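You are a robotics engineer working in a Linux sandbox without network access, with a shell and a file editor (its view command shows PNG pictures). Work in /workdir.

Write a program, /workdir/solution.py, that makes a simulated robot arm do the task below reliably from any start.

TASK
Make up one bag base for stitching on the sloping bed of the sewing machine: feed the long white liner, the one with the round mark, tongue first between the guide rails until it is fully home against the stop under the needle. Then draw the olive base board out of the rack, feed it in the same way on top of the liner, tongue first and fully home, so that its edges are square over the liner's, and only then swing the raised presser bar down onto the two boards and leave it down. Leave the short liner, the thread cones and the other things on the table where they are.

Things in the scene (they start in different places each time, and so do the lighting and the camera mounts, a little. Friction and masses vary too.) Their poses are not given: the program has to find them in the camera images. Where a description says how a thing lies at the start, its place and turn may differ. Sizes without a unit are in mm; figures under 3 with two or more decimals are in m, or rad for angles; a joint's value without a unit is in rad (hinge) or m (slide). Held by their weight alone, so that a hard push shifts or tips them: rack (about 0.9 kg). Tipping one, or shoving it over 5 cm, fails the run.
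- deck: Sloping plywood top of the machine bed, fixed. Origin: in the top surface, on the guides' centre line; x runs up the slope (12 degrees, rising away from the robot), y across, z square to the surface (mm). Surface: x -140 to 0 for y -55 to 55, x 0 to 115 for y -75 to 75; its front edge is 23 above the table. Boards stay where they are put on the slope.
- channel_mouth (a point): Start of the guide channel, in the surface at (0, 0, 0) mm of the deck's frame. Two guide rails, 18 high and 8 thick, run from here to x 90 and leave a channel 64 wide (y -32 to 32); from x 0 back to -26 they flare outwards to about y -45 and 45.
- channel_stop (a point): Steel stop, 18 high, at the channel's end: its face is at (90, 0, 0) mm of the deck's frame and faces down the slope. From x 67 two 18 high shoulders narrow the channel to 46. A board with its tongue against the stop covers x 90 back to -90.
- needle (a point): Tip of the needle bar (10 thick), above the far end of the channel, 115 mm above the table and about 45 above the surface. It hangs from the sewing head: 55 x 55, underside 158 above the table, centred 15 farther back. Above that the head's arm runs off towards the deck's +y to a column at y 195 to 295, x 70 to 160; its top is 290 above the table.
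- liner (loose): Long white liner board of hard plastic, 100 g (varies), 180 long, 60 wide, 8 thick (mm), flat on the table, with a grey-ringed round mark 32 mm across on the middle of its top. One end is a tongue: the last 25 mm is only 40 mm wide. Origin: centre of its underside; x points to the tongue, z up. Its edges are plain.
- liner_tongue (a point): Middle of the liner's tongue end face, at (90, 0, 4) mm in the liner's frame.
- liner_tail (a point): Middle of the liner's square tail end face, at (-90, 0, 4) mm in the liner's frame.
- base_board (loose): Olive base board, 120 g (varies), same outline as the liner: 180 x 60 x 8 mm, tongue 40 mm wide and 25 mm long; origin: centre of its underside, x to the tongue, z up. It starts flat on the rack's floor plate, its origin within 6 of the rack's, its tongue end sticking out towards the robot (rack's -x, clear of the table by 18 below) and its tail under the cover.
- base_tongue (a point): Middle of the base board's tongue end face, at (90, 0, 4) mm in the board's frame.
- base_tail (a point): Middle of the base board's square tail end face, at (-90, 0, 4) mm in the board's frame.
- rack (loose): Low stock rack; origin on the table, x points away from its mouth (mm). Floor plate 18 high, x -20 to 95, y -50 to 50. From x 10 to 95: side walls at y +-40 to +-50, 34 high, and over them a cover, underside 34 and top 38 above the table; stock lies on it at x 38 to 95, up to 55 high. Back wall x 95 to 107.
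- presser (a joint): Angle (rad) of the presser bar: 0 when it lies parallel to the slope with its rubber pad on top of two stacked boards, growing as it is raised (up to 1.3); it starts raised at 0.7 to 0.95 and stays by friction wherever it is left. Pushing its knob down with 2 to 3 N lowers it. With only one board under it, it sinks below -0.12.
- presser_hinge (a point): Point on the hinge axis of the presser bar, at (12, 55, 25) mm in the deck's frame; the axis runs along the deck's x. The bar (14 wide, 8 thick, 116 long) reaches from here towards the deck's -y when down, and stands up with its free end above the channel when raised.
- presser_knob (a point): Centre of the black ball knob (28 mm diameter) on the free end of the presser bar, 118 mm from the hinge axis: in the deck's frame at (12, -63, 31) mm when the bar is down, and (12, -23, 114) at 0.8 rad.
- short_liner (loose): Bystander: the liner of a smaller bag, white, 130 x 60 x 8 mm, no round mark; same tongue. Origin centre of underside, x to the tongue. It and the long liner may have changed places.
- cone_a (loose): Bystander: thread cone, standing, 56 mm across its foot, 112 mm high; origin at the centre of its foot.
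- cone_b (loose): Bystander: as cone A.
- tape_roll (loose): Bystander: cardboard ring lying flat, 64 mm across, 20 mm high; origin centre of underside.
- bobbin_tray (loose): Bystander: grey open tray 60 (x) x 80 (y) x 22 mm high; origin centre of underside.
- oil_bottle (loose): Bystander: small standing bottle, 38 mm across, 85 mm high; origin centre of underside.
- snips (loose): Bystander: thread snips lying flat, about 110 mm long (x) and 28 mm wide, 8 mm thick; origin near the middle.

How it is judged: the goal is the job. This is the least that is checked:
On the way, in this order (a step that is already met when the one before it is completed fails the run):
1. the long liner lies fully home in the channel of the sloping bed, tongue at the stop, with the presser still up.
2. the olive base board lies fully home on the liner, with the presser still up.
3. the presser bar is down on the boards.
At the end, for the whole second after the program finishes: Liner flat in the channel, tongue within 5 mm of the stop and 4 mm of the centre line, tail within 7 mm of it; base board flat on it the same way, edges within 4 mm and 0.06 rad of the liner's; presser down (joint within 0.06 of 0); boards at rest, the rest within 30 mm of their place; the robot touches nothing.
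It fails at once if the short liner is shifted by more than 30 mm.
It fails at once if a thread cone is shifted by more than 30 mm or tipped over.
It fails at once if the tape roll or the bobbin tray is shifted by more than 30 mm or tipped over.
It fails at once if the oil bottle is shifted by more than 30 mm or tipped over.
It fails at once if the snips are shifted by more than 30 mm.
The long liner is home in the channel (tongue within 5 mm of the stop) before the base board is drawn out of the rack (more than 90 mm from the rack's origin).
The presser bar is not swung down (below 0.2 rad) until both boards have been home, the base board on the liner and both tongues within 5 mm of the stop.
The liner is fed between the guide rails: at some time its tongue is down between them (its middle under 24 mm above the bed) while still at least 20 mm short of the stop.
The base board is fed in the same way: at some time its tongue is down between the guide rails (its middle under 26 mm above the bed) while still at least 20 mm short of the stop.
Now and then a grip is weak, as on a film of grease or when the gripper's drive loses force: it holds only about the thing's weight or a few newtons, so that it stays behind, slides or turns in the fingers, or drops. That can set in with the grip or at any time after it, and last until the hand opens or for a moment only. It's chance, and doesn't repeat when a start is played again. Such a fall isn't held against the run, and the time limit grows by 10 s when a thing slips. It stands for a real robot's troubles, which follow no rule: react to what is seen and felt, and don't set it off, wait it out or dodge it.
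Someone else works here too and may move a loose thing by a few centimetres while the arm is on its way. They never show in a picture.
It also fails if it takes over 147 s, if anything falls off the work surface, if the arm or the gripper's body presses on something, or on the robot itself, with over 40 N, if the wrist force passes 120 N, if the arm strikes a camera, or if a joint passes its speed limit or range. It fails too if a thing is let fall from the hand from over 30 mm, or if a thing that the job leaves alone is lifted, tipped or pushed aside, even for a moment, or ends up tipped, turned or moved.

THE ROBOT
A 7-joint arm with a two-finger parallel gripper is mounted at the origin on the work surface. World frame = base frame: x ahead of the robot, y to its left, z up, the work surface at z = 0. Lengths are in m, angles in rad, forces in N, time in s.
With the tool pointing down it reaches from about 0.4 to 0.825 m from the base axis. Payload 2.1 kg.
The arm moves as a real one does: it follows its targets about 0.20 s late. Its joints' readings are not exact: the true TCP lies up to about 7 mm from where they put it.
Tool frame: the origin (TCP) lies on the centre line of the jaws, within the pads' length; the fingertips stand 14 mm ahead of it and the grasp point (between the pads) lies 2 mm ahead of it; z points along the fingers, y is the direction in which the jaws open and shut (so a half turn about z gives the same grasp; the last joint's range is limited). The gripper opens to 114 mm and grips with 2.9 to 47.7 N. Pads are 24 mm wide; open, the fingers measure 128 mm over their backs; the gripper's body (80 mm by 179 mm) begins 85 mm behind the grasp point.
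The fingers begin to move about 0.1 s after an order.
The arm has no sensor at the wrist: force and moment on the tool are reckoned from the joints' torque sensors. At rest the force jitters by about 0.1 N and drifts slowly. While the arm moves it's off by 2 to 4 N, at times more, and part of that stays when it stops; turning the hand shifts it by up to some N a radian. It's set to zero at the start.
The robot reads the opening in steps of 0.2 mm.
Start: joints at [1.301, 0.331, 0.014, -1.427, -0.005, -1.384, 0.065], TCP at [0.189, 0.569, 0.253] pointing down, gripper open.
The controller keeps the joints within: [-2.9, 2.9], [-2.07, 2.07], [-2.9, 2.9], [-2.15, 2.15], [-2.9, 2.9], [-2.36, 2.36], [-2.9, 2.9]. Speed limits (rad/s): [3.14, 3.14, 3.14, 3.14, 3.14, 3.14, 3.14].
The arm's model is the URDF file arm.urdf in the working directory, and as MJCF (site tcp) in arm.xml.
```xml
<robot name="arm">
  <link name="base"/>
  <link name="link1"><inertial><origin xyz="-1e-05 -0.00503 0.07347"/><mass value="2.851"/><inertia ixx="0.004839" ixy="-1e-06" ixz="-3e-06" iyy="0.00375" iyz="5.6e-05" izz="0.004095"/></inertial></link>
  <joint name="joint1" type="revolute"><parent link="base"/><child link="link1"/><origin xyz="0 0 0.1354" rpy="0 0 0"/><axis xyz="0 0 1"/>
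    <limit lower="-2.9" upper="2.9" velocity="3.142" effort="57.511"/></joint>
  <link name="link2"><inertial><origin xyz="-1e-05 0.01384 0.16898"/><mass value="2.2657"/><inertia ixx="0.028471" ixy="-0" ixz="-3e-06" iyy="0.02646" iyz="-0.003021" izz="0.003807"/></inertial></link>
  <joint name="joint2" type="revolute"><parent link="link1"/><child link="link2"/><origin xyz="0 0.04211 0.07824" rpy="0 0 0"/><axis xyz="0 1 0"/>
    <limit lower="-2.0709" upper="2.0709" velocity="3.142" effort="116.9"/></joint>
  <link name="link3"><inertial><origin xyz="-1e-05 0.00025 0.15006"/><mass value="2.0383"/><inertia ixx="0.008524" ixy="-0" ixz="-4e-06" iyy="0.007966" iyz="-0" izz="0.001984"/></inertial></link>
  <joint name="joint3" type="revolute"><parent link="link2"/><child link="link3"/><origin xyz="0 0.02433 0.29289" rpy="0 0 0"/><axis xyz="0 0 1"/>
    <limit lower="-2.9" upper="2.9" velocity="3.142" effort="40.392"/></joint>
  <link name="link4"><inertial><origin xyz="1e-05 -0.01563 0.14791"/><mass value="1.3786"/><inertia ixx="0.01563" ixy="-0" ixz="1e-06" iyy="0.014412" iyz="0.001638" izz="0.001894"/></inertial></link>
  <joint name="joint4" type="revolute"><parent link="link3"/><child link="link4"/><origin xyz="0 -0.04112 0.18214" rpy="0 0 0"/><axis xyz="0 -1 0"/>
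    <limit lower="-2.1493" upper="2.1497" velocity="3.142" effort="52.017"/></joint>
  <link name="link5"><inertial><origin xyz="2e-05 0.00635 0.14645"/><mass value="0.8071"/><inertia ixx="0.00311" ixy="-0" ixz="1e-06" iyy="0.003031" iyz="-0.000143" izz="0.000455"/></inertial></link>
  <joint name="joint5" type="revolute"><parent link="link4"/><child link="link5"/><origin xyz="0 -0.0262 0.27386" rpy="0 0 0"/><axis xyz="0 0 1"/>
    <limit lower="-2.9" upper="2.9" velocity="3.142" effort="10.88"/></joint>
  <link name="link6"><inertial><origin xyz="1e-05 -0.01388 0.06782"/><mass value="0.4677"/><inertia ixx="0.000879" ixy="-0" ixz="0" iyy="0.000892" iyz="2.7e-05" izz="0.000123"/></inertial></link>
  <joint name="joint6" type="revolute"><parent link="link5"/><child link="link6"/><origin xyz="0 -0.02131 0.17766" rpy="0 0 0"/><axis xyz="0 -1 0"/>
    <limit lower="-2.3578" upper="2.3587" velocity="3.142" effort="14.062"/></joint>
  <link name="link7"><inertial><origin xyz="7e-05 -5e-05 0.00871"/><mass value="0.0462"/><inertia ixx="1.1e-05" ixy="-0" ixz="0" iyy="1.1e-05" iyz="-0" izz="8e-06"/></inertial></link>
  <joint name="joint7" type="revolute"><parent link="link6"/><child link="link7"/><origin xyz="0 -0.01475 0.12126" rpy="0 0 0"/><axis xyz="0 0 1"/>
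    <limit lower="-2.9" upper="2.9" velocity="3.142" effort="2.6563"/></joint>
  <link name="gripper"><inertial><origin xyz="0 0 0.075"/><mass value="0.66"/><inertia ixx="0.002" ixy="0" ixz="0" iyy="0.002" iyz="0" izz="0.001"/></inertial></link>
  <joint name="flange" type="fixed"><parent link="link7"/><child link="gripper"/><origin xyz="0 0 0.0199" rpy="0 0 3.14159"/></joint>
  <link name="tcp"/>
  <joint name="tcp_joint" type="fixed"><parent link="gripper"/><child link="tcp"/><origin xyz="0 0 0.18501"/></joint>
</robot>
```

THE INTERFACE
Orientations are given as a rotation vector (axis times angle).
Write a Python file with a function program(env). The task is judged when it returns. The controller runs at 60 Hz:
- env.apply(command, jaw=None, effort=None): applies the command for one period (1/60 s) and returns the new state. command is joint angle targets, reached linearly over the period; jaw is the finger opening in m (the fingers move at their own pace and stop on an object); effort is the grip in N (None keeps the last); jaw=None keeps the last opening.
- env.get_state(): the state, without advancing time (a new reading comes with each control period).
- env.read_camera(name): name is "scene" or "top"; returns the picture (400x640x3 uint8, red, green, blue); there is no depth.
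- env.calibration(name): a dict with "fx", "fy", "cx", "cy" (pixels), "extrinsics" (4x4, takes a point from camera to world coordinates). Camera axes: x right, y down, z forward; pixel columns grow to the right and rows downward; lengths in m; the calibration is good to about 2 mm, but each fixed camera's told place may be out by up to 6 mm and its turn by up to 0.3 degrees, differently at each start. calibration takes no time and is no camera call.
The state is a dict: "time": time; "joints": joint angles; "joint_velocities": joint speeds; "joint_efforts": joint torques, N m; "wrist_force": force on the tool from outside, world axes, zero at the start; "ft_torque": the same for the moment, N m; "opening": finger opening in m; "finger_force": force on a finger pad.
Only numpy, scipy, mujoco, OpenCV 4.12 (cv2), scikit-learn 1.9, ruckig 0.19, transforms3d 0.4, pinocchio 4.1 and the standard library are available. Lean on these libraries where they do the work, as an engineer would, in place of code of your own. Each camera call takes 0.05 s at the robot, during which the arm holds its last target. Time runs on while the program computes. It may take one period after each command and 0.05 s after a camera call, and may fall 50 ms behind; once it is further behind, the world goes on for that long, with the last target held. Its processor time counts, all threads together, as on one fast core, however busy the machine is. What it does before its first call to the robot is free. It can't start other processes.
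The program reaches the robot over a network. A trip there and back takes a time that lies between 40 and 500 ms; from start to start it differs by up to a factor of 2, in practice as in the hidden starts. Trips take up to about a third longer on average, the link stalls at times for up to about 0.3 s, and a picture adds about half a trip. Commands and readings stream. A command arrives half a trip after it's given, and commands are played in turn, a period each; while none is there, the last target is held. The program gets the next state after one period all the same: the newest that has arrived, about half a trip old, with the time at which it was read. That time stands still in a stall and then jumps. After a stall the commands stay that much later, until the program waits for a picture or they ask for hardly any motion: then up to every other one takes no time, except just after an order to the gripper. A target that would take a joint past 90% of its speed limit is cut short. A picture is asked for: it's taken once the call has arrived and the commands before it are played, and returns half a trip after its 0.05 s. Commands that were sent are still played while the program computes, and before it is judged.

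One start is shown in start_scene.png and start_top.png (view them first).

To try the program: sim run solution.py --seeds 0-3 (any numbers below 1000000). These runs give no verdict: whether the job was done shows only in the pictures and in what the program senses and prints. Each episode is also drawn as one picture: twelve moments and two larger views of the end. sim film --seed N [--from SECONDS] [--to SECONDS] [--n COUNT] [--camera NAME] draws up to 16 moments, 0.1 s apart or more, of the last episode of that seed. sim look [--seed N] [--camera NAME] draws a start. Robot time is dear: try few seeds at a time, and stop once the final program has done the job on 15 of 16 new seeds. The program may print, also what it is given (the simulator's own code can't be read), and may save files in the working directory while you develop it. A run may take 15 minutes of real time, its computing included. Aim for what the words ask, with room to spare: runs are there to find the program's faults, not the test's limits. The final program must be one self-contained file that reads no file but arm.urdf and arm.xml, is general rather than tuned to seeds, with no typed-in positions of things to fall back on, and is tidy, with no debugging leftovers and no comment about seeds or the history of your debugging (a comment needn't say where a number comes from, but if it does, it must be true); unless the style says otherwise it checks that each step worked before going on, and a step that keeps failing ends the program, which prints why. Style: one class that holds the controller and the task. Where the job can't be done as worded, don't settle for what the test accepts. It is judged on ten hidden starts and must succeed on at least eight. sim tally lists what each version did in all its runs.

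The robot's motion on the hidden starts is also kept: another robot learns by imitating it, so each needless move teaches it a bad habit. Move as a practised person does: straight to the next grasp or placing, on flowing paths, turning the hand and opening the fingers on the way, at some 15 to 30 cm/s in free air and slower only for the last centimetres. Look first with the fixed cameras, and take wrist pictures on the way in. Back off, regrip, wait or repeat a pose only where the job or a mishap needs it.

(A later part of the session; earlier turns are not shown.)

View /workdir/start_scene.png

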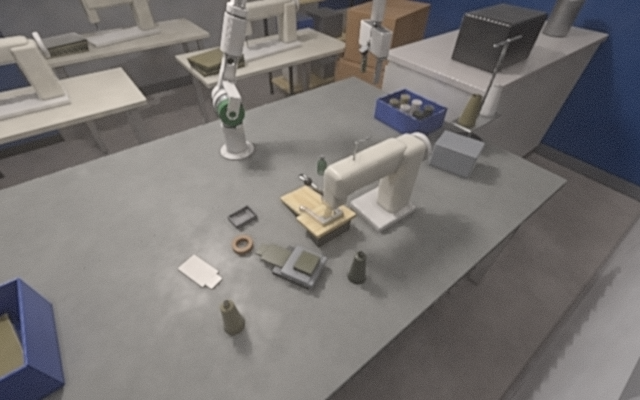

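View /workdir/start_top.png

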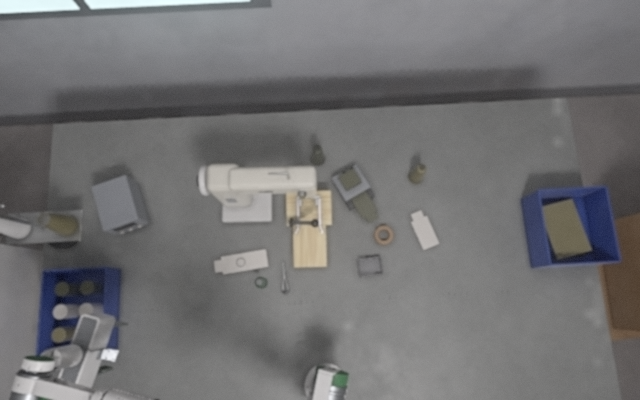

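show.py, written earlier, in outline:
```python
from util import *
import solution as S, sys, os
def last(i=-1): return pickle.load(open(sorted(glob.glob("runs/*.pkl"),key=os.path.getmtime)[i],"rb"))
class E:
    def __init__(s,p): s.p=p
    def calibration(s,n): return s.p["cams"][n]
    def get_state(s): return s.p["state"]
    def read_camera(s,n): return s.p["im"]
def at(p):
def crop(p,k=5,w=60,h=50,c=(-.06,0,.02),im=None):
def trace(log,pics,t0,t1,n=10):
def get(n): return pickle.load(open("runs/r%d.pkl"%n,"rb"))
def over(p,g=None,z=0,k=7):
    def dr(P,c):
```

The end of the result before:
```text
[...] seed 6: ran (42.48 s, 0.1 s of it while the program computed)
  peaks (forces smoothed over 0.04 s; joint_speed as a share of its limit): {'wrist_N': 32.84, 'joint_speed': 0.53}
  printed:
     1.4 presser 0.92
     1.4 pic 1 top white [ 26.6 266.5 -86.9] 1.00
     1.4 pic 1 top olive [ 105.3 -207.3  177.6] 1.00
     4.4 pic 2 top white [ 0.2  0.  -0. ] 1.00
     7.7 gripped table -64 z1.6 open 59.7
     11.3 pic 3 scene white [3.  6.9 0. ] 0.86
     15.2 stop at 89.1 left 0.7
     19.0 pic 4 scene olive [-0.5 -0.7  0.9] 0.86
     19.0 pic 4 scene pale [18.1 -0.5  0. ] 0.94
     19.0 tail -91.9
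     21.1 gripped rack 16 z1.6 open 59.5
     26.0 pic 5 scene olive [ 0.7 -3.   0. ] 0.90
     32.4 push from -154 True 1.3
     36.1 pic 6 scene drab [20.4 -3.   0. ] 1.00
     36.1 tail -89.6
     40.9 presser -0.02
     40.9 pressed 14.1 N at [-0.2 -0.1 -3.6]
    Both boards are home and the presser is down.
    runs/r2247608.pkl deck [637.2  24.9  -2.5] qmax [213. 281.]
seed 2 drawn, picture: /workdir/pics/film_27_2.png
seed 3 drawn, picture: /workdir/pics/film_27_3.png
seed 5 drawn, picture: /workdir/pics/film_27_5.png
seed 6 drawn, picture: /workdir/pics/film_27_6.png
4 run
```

```bash
cd /workdir; python3 - <<'E'
from show import *
log,pics=get(2247966); trace(log,pics[:4],14.8,19,6); print(); trace(log,pics,49.5,53,6)
log2,pics2=get(2247656); print(); trace(log2,pics2[:4],13,17,8)
grid([over(pics[3],-.064),over(pics[4]),over(pics[8],None,.008),over(pics2[4]),over(pics2[6],None,.008),over(get(2247673)[1][7],None,.008)])
E
```

View /workdir/pics/a.png

```text
14.93 [-163.9   -0.1   27.9    0.    -8.2] [-175.9    0.2   53.5    0.    -9.1] [-1.1 -0.7 -1.5] 59.5 40.0 0.00
14.93 [-157.6   -0.1   23.4    0.    -7.3] [-175.9    0.2   53.5    0.    -9.1] [-1.1 -0.7 -1.5] 59.5 40.0 0.00
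15.16 [-150.4   -0.1   20.    -0.    -6.1] [-175.5    0.6   51.8    0.    -9.1] [-0.8 -1.2 -1. ] 59.5 40.0 0.07
15.28 [-143.    -0.1   16.8    0.    -5. ] [-174.     0.5   47.2    0.1   -9.1] [-1.1 -0.9 -0.9] 59.5 40.0 0.08
15.38 [-135.7   -0.1   13.7   -0.    -3.8] [-173.    -0.2   44.7   -0.    -9.1] [-0.7 -1.2 -1.1] 59.5 40.0 0.03
15.47 [-128.4   -0.1   10.5    0.    -2.7] [-172.1   -0.4   43.1   -0.1   -9. ] [-0.8 -1.7 -1.6] 59.5 40.0 0.09
15.57 [-121.    -0.1    7.3    0.    -1.5] [-169.8    0.2   38.2    0.    -8.8] [-0.5 -2.5 -1.9] 60.0 5.0 0.17
15.68 [-113.6   -0.1    4.5   -0.    -0.5] [-166.3    0.4   32.4    0.1   -8.4] [ 0.  -1.2  0. ] 60.0 5.0 0.20
15.78 [-105.9   -0.1    3.2    0.    -0.1] [-161.3    0.2   27.1    0.2   -7.8] [ 0.  -1.5 -0.9] 60.0 5.0 0.22
15.82 [-97.9  -0.1   3.    0.   -0. ] [-158.3    0.1   24.9    0.1   -7.3] [-0.5 -2.8 -0. ] 60.0 5.0 0.23
15.95 [-89.9  -0.1   3.    0.   -0. ] [-149.8   -0.1   20.2    0.1   -6. ] [-1.4 -1.9  0.1] 60.0 5.0 0.24
16.04 [-82.8  -0.1   3.    0.   -0. ] [-143.2   -0.2   17.1    0.    -5. ] [-2.5 -2.3 -1.7] 60.0 5.0 0.24
16.14 [-78.7  -0.1   3.    0.   -0. ] [-135.9   -0.2   13.8    0.    -3.9] [-2.9 -2.2 -0.6] 60.0 5.0 0.24
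16.23 [-77.   -0.1   2.9  -0.   -0. ] [-129.1   -0.2   10.9   -0.    -2.8] [-1.3 -1.6  0. ] 59.8 5.0 0.25
16.33 [-75.7  -0.1   2.9   0.   -0. ] [-122.2   -0.4    7.6   -0.4   -1.8] [-1.2 -1.2 -1.6] 59.3 5.0 0.23
16.43 [-74.4  -0.1   2.9  -0.   -0. ] [-117.3   -0.8    5.    -0.2   -1.1] [-5.2 -0.5  9.1] 59.5 5.0 0.05
16.53 [-73.1  -0.1   2.8   0.   -0. ] [-110.8   -1.5    3.6    0.1   -0.7] [-5.9 -1.4  7.9] 59.8 5.0 0.12
16.63 [-71.8  -0.1   2.8   0.   -0. ] [-102.5   -1.1    3.1    0.1   -0.4] [-6.2 -1.3  8.3] 59.8 5.0 0.16
16.76 [-70.5  -0.1   2.7   0.   -0. ] [-92.4  -1.    3.   -0.   -0.3] [-6.8 -1.9  8.7] 59.8 5.0 0.16
16.88 [-69.2  -0.1   2.7   0.   -0. ] [-85.4  -1.    3.   -0.1  -0.2] [-6.1 -1.4  8.2] 59.8 5.0 0.10
16.93 [-67.9  -0.1   2.7   0.   -0. ] [-83.3  -1.    3.   -0.1  -0.2] [-6.3 -0.9  9.2] 59.8 5.0 0.07
17.02 [-69.6  -0.3   2.7   0.    0. ] [-81.1  -1.    3.   -0.1  -0.2] [-5.7 -0.8  9.5] 59.8 5.0 0.05
17.12 [-76.5  -1.2   2.7   0.   -0. ] [-79.2  -1.    2.9  -0.1  -0.2] [-4.9 -1.1  9.4] 59.8 5.0 0.04
17.23 [-81.   -1.8   2.7   0.    0. ] [-77.7  -1.    2.9  -0.1  -0.2] [-4.6 -0.6  9.6] 59.8 5.0 0.03
17.37 [-81.3  -1.9   2.7   0.   -0. ] [-75.8  -0.9   2.9  -0.2  -0.2] [-5.1 -0.6  9.2] 59.8 5.0 0.03
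17.46 [-81.3  -1.9   3.8  -0.   -0. ] [-74.7  -0.9   2.9  -0.2  -0.2] [-5.5 -0.5  9.9] 59.8 5.0 0.03
17.54 [-81.2  -1.9   9.7  -0.   -0. ] [-73.5  -0.9   2.9  -0.2  -0.2] [-5.6 -0.6  9.5] 59.8 5.0 0.03
17.68 [-80.8  -1.9  22.1  -0.   -0.6] [-71.   -0.6   2.6  -0.2  -0. ] [-0.6 -0.5 -1. ] 60.4 0.2 0.25
17.74 [-79.4  -1.9  38.7   0.   -2.5] [-70.3  -1.6   2.   -0.2  -0.1] [-0.9 -0.3 -0.7] 66.3 0.0 0.03
17.82 [-77.1  -1.9  56.3  -0.   -5.5] [-69.6  -2.3   1.9  -0.3   0. ] [ 0.5 -0.1 -0.8] 74.0 0.0 0.06
17.93 [-74.6  -3.6  72.9  -0.2  -8.7] [-74.6  -3.2   1.3  -0.3  -0.1] [ 1.3 -0.6 -0.4] 75.8 0.0 0.12
18.03 [-71.9 -13.   84.4  -1.2 -11. ] [-78.7  -3.2   1.5  -0.2  -0.1] [ 0.5 -1.7 -1. ] 76.2 0.0 0.06
18.15 [-69.1 -33.5  88.6  -3.7 -11.9] [-80.3  -2.5   2.4  -0.1  -0. ] [ 1.3 -2.3 -1.1] 85.7 0.0 0.04
18.26 [-66.2 -60.4  88.6  -7.6 -11.9] [-81.   -2.5   5.5  -0.1  -0. ] [ 1.4 -2.6 -1.5] 87.7 0.0 0.14
18.38 [-63.3 -88.3  88.  -12.7 -11.7] [-84.1  -3.5  13.9   0.   -0.7] [ 0.5 -2.3 -2.4] 88.1 0.0 0.40
18.48 [ -60.4 -116.1   87.4  -18.8  -11.4] [-83.5  -2.   27.1   0.2  -1.8] [-0.6 -2.1 -3.7] 88.1 0.0 0.70
18.51 [ -57.5 -144.    86.7  -26.   -10.8] [-83.2  -1.1  32.1   0.3  -2.5] [-0.1 -2.1 -2.3] 88.1 0.0 0.78
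18.62 [ -54.6 -171.8   86.1  -34.2  -10. ] [-80.4  -1.4  49.7   0.3  -5. ] [ 0.6 -0.3 -3.5] 88.1 0.0 0.94
18.72 [ -51.7 -199.1   85.5  -43.2   -8.8] [-76.6  -3.2  66.9   0.2  -7.6] [-0.8 -0.2 -1.3] 88.1 0.0 0.83
18.84 [ -49.  -225.3   84.9  -52.7   -7.3] [-72.3 -14.7  81.2  -1.1 -10. ] [-0.5  1.1 -1.2] 88.1 0.0 0.40
18.98 [ -46.5 -249.8   84.4  -62.3   -5.6] [-67.7 -41.   85.4  -4.6 -11.1] [-0.8 -0.5 -1.4] 88.1 0.0 0.49

49.50 [ 12.   -4.5 141.8   0.   -0. ] [ 11.4  -1.6 150.7   0.1   0. ] [-0.2 -2.2  0. ] 10.0 0.0 0.01
49.59 [ 12.  -10.2 134.    0.   -0. ] [ 11.5  -1.9 150.6   0.1  -0. ] [-0.1 -2.2 -0.3] 10.0 0.0 0.00
49.69 [ 12.  -18.5 127.2   0.   -0. ] [ 11.7  -2.2 150.5   0.1  -0. ] [-0.1 -2.  -0.1] 10.0 0.0 0.00
49.79 [ 12.  -26.6 119.8   0.   -0. ] [ 11.8  -2.4 150.5   0.1  -0. ] [-0.1 -2.  -0.1] 10.0 0.0 0.00
49.91 [ 12.  -34.1 111.7   0.   -0. ] [ 11.8  -2.5 150.3   0.   -0. ] [-0.  -2.2 -0. ] 10.0 0.0 0.01
50.00 [ 12.  -40.8 103.1   0.   -0. ] [ 12.9  -2.2 149.2   0.    0.1] [-0.6 -1.7 -0.6] 10.0 0.0 0.08
50.11 [ 12.  -46.7  93.8   0.   -0. ] [ 14.2  -3.3 144.4   0.1   0.2] [-0.7 -1.6  0.5] 10.0 0.0 0.13
50.22 [ 12.  -51.8  84.1   0.   -0. ] [ 13.4  -9.1 136.5   0.1   0.1] [-0.7 -0.2 -0. ] 10.0 0.0 0.16
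50.31 [ 12.  -56.1  74.    0.   -0. ] [ 13.  -16.1 129.9   0.1   0.1] [-0.7 -1.2  1.7] 10.0 1.0 0.15
50.41 [ 12.  -59.3  63.9   0.   -0. ] [ 13.  -24.8 122.8  -0.4   0.1] [-0.3 -1.4  2.9] 10.0 1.6 0.21
50.46 [ 12.  -61.3  55.7   0.   -0. ] [ 12.9 -29.5 118.6  -0.4   0. ] [-0.8 -1.4  2. ] 10.0 1.3 0.19
50.58 [ 12.  -62.3  50.2  -0.   -0. ] [ 12.9 -39.7 107.9  -0.4   0. ] [ 0.1 -1.9  3.3] 10.0 1.5 0.19
50.68 [ 12.  -62.8  46.6  -0.   -0. ] [ 12.8 -47.5  98.8  -0.2   0. ] [-0.5 -0.3  2.2] 10.0 1.0 0.21
50.78 [ 12.  -63.   45.1   0.   -0. ] [ 12.9 -53.5  89.3  -0.2   0. ] [-0.4 -1.5  2.6] 10.0 1.0 0.22
50.90 [ 12.  -63.   44.3   0.   -0. ] [ 12.9 -56.9  77.8  -0.1   0.1] [-0.9 -2.3  2.2] 10.0 0.8 0.22
51.00 [ 12.  -63.   43.5  -0.   -0. ] [ 12.7 -59.8  67.9  -0.1   0.1] [ 0.1 -2.9  2.2] 10.0 1.0 0.20
51.11 [ 12.  -63.   42.7  -0.   -0. ] [ 12.5 -61.9  58.8   0.    0. ] [ 0.7 -2.8  2.8] 10.0 0.9 0.15
51.21 [ 12.  -63.   41.9   0.   -0. ] [ 12.3 -63.   52.6   0.1   0. ] [ 0.3 -3.   1.7] 10.0 0.9 0.11
51.30 [ 12.  -63.   41.1   0.   -0. ] [ 12.2 -63.5  48.8   0.1   0. ] [ 0.  -2.9  1.1] 10.0 0.9 0.07
51.40 [ 12.  -63.   40.3  -0.   -0. ] [ 12.2 -63.7  46.3   0.1   0. ] [-0.1 -2.4  1.1] 10.0 0.9 0.04
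51.48 [ 12.  -63.   39.5  -0.   -0. ] [ 12.2 -63.7  45.2   0.1   0. ] [-0.7 -2.6  1.4] 10.0 1.0 0.03
51.60 [ 12.  -63.   38.7   0.   -0. ] [ 12.2 -63.8  44.    0.1   0. ] [-0.4 -2.9  0.8] 10.0 1.1 0.02
51.65 [ 12.  -63.   37.9   0.   -0. ] [ 12.2 -63.8  43.5   0.1   0. ] [-0.7 -3.3  0.5] 10.0 1.1 0.02
51.73 [ 12.  -63.   37.1  -0.   -0. ] [ 12.2 -63.8  42.9   0.    0. ] [-0.9 -4.1  1. ] 10.0 1.2 0.02
51.90 [ 12.  -63.   36.3  -0.   -0. ] [ 12.2 -63.9  42.    0.   -0. ] [-1.6 -4.3  6. ] 10.0 3.5 0.00
52.00 [ 12.  -63.   36.2   0.   -0. ] [ 12.2 -63.9  41.9   0.   -0. ] [-2.5 -4.3  9.4] 10.0 5.0 0.00
52.10 [ 12.  -63.   40.3   0.   -0. ] [ 12.2 -63.9  41.8   0.   -0. ] [-3.2 -4.6 12.8] 10.0 6.5 0.00
52.17 [ 12.  -63.   52.2   0.   -0. ] [ 12.2 -63.9  41.7   0.   -0. ] [-3.9 -4.6 15. ] 10.0 7.5 0.00
52.27 [ 11.7 -63.   67.9   0.   -0. ] [ 12.2 -64.   41.6   0.   -0. ] [-4.9 -4.7 18.2] 10.0 9.1 0.00
52.38 [  5.8 -63.   82.8   0.   -0. ] [ 12.2 -64.   41.5   0.   -0. ] [-5.9 -4.8 21.6] 10.0 10.5 0.00
52.50 [-12.6 -63.   95.2   0.   -0. ] [ 12.2 -64.   41.4   0.   -0. ] [-6.9 -5.1 25.1] 10.0 12.0 0.00
52.60 [-36.9 -63.  106.    0.   -0. ] [ 12.2 -64.   41.4   0.   -0. ] [-6.9 -5.1 25. ] 10.0 12.0 0.00
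52.67 [-53.4 -63.  113.    0.   -0. ] [ 12.2 -64.   41.8   0.   -0. ] [-3.  -5.2  9.6] 10.0 5.2 0.03
52.79 [-57.9 -63.  114.9   0.   -0. ] [  7.  -58.9  46.5  -0.1  -0.6] [-0.3 -2.4 -2.7] 10.0 0.0 0.32

13.09 [-96.4  -7.6   3.   -0.   -0. ] [-148.5   -8.5   15.3    0.    -4.1] [ 0.4 -1.  -0.1] 60.0 5.0 0.26
13.22 [-85.7  -7.6   3.   -0.   -0. ] [-139.4   -8.1   10.4   -0.2   -2.8] [ 1.1 -1.4 -0. ] 60.0 5.0 0.24
13.36 [-75.1  -7.6   3.   -0.    0. ] [-132.1   -8.3    6.    -0.1   -1.7] [ 1.1 -1.4 -0.8] 60.0 5.0 0.15
13.51 [-67.6  -7.6   3.   -0.   -0. ] [-120.4   -7.5    3.5    0.3   -0.7] [-0.3 -1.6 -1.2] 60.0 5.0 0.14
13.64 [-65.   -7.6   2.9  -0.    0. ] [-108.1   -6.6    3.    -0.1   -0.1] [ 1.  -1.6 -0.5] 60.0 5.0 0.19
13.78 [-63.3  -7.6   2.9  -0.   -0. ] [-96.9  -7.2   3.    0.2  -0. ] [ 1.4 -0.7 -1.3] 60.0 5.0 0.20
13.91 [-61.6  -7.6   2.8  -0.   -0. ] [-86.2  -7.2   2.9   0.2   0. ] [ 0.7 -0.9 -0.1] 60.0 5.0 0.20
14.03 [-59.8  -7.6   2.8  -0.   -0. ] [-76.6  -7.1   3.    0.2   0. ] [ 0.4 -0.6  0.3] 60.0 5.0 0.18
14.12 [-58.1  -7.6   2.7  -0.   -0. ] [-71.2  -7.    2.9   0.2   0. ] [-0.1  0.4 -0.2] 60.0 5.0 0.12
14.29 [-56.4  -7.6   2.7  -0.   -0. ] [-66.3  -6.9   2.9   0.1  -0. ] [ 0.2  1.2 -1.1] 60.0 5.0 0.05
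14.40 [-54.6  -7.6   2.6  -0.   -0. ] [-64.4  -6.9   2.8   0.1  -0. ] [-0.4  1.5 -1. ] 60.0 5.0 0.04
14.56 [-52.9  -7.6   2.6  -0.   -0. ] [-62.1  -6.8   2.8   0.1  -0. ] [-0.9  1.7 -0.8] 60.0 5.0 0.03
14.68 [-51.2  -7.6   2.5  -0.    0. ] [-60.4  -6.8   2.8   0.1  -0. ] [-1.   2.  -0.9] 60.0 5.0 0.03
14.82 [-49.4  -7.6   2.5  -0.   -0. ] [-58.6  -6.8   2.7   0.1  -0. ] [-1.3  2.   0.1] 60.0 5.0 0.03
14.97 [-47.7  -7.6   2.4  -0.   -0. ] [-58.   -6.8   2.4   0.1  -0.2] [-2.9  2.8  1.4] 60.0 5.0 0.03
15.06 [-46.   -7.6   2.4  -0.   -0. ] [-58.   -6.8   2.    0.1  -0.3] [-4.3  3.   1.6] 60.0 5.0 0.03
15.19 [-46.3  -7.4   2.4  -0.    0. ] [-58.   -6.8   1.4   0.   -0.5] [-5.7  3.1  1.7] 60.0 5.0 0.03
15.26 [-54.3  -6.3   2.4  -0.    0. ] [-58.   -6.8   1.1   0.   -0.6] [-6.3  3.3  1.7] 60.0 5.0 0.02
15.50 [-56.   -6.1   2.4   0.   -0. ] [-57.8  -6.8   0.2  -0.   -1. ] [-8.   3.2  1.4] 60.0 5.0 0.03
15.62 [-56.   -6.1   4.    0.   -0. ] [-57.7  -6.8  -0.3   0.   -1.1] [-8.9  3.6  1.2] 60.0 5.0 0.03
15.78 [-55.8  -6.1  14.7   0.   -0.2] [-56.9  -6.8  -0.8  -0.   -1.2] [-9.9  2.5  0.9] 60.2 1.9 0.39
15.90 [-54.6  -6.1  34.6   0.   -2.1] [-44.7 -10.7   1.9  -0.4   0.2] [ 1.8 -0.5 -0.8] 72.1 0.0 0.28
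15.99 [-52.   -6.1  56.4   0.   -6.1] [-47.6 -10.4   2.1  -0.5   0.1] [ 2.  -0.9  0.3] 75.5 0.0 0.10
16.18 [-49.5  -8.1  75.4   1.6 -10. ] [-53.6  -9.1   2.2  -0.4   0. ] [ 2.5 -2.  -0.8] 81.4 0.0 0.04
16.29 [-49.  -17.1  84.    8.7 -11.7] [-54.6  -8.1   3.9  -0.2   0.1] [ 2.8 -1.4 -1.4] 87.4 0.0 0.07
16.44 [-49.9 -31.3  85.1  19.9 -11.3] [-58.8  -8.   12.7  -0.1  -0.7] [ 2.7 -1.5 -1.9] 88.1 0.0 0.37
16.57 [-51.  -46.1  85.4  31.5 -10.3] [-57.7  -6.5  29.7   0.   -2.3] [ 2.6  0.  -1.5] 88.1 0.0 0.77
16.71 [-52.  -60.9  85.6  43.   -8.8] [-54.2  -4.5  51.4   0.3  -5.4] [ 2.  -1.2 -1.4] 88.1 0.0 0.94
16.80 [-53.1 -75.7  85.8  54.4  -7.1] [-51.6  -5.1  65.3   0.9  -7.8] [ 2.  -1.3 -0.4] 88.1 0.0 0.83
16.90 [-54.2 -90.5  86.   65.7  -5. ] [-50.2  -8.8  76.4   4.   -9.8] [ 2.4  0.3 -0.5] 88.1 0.0 0.92
```

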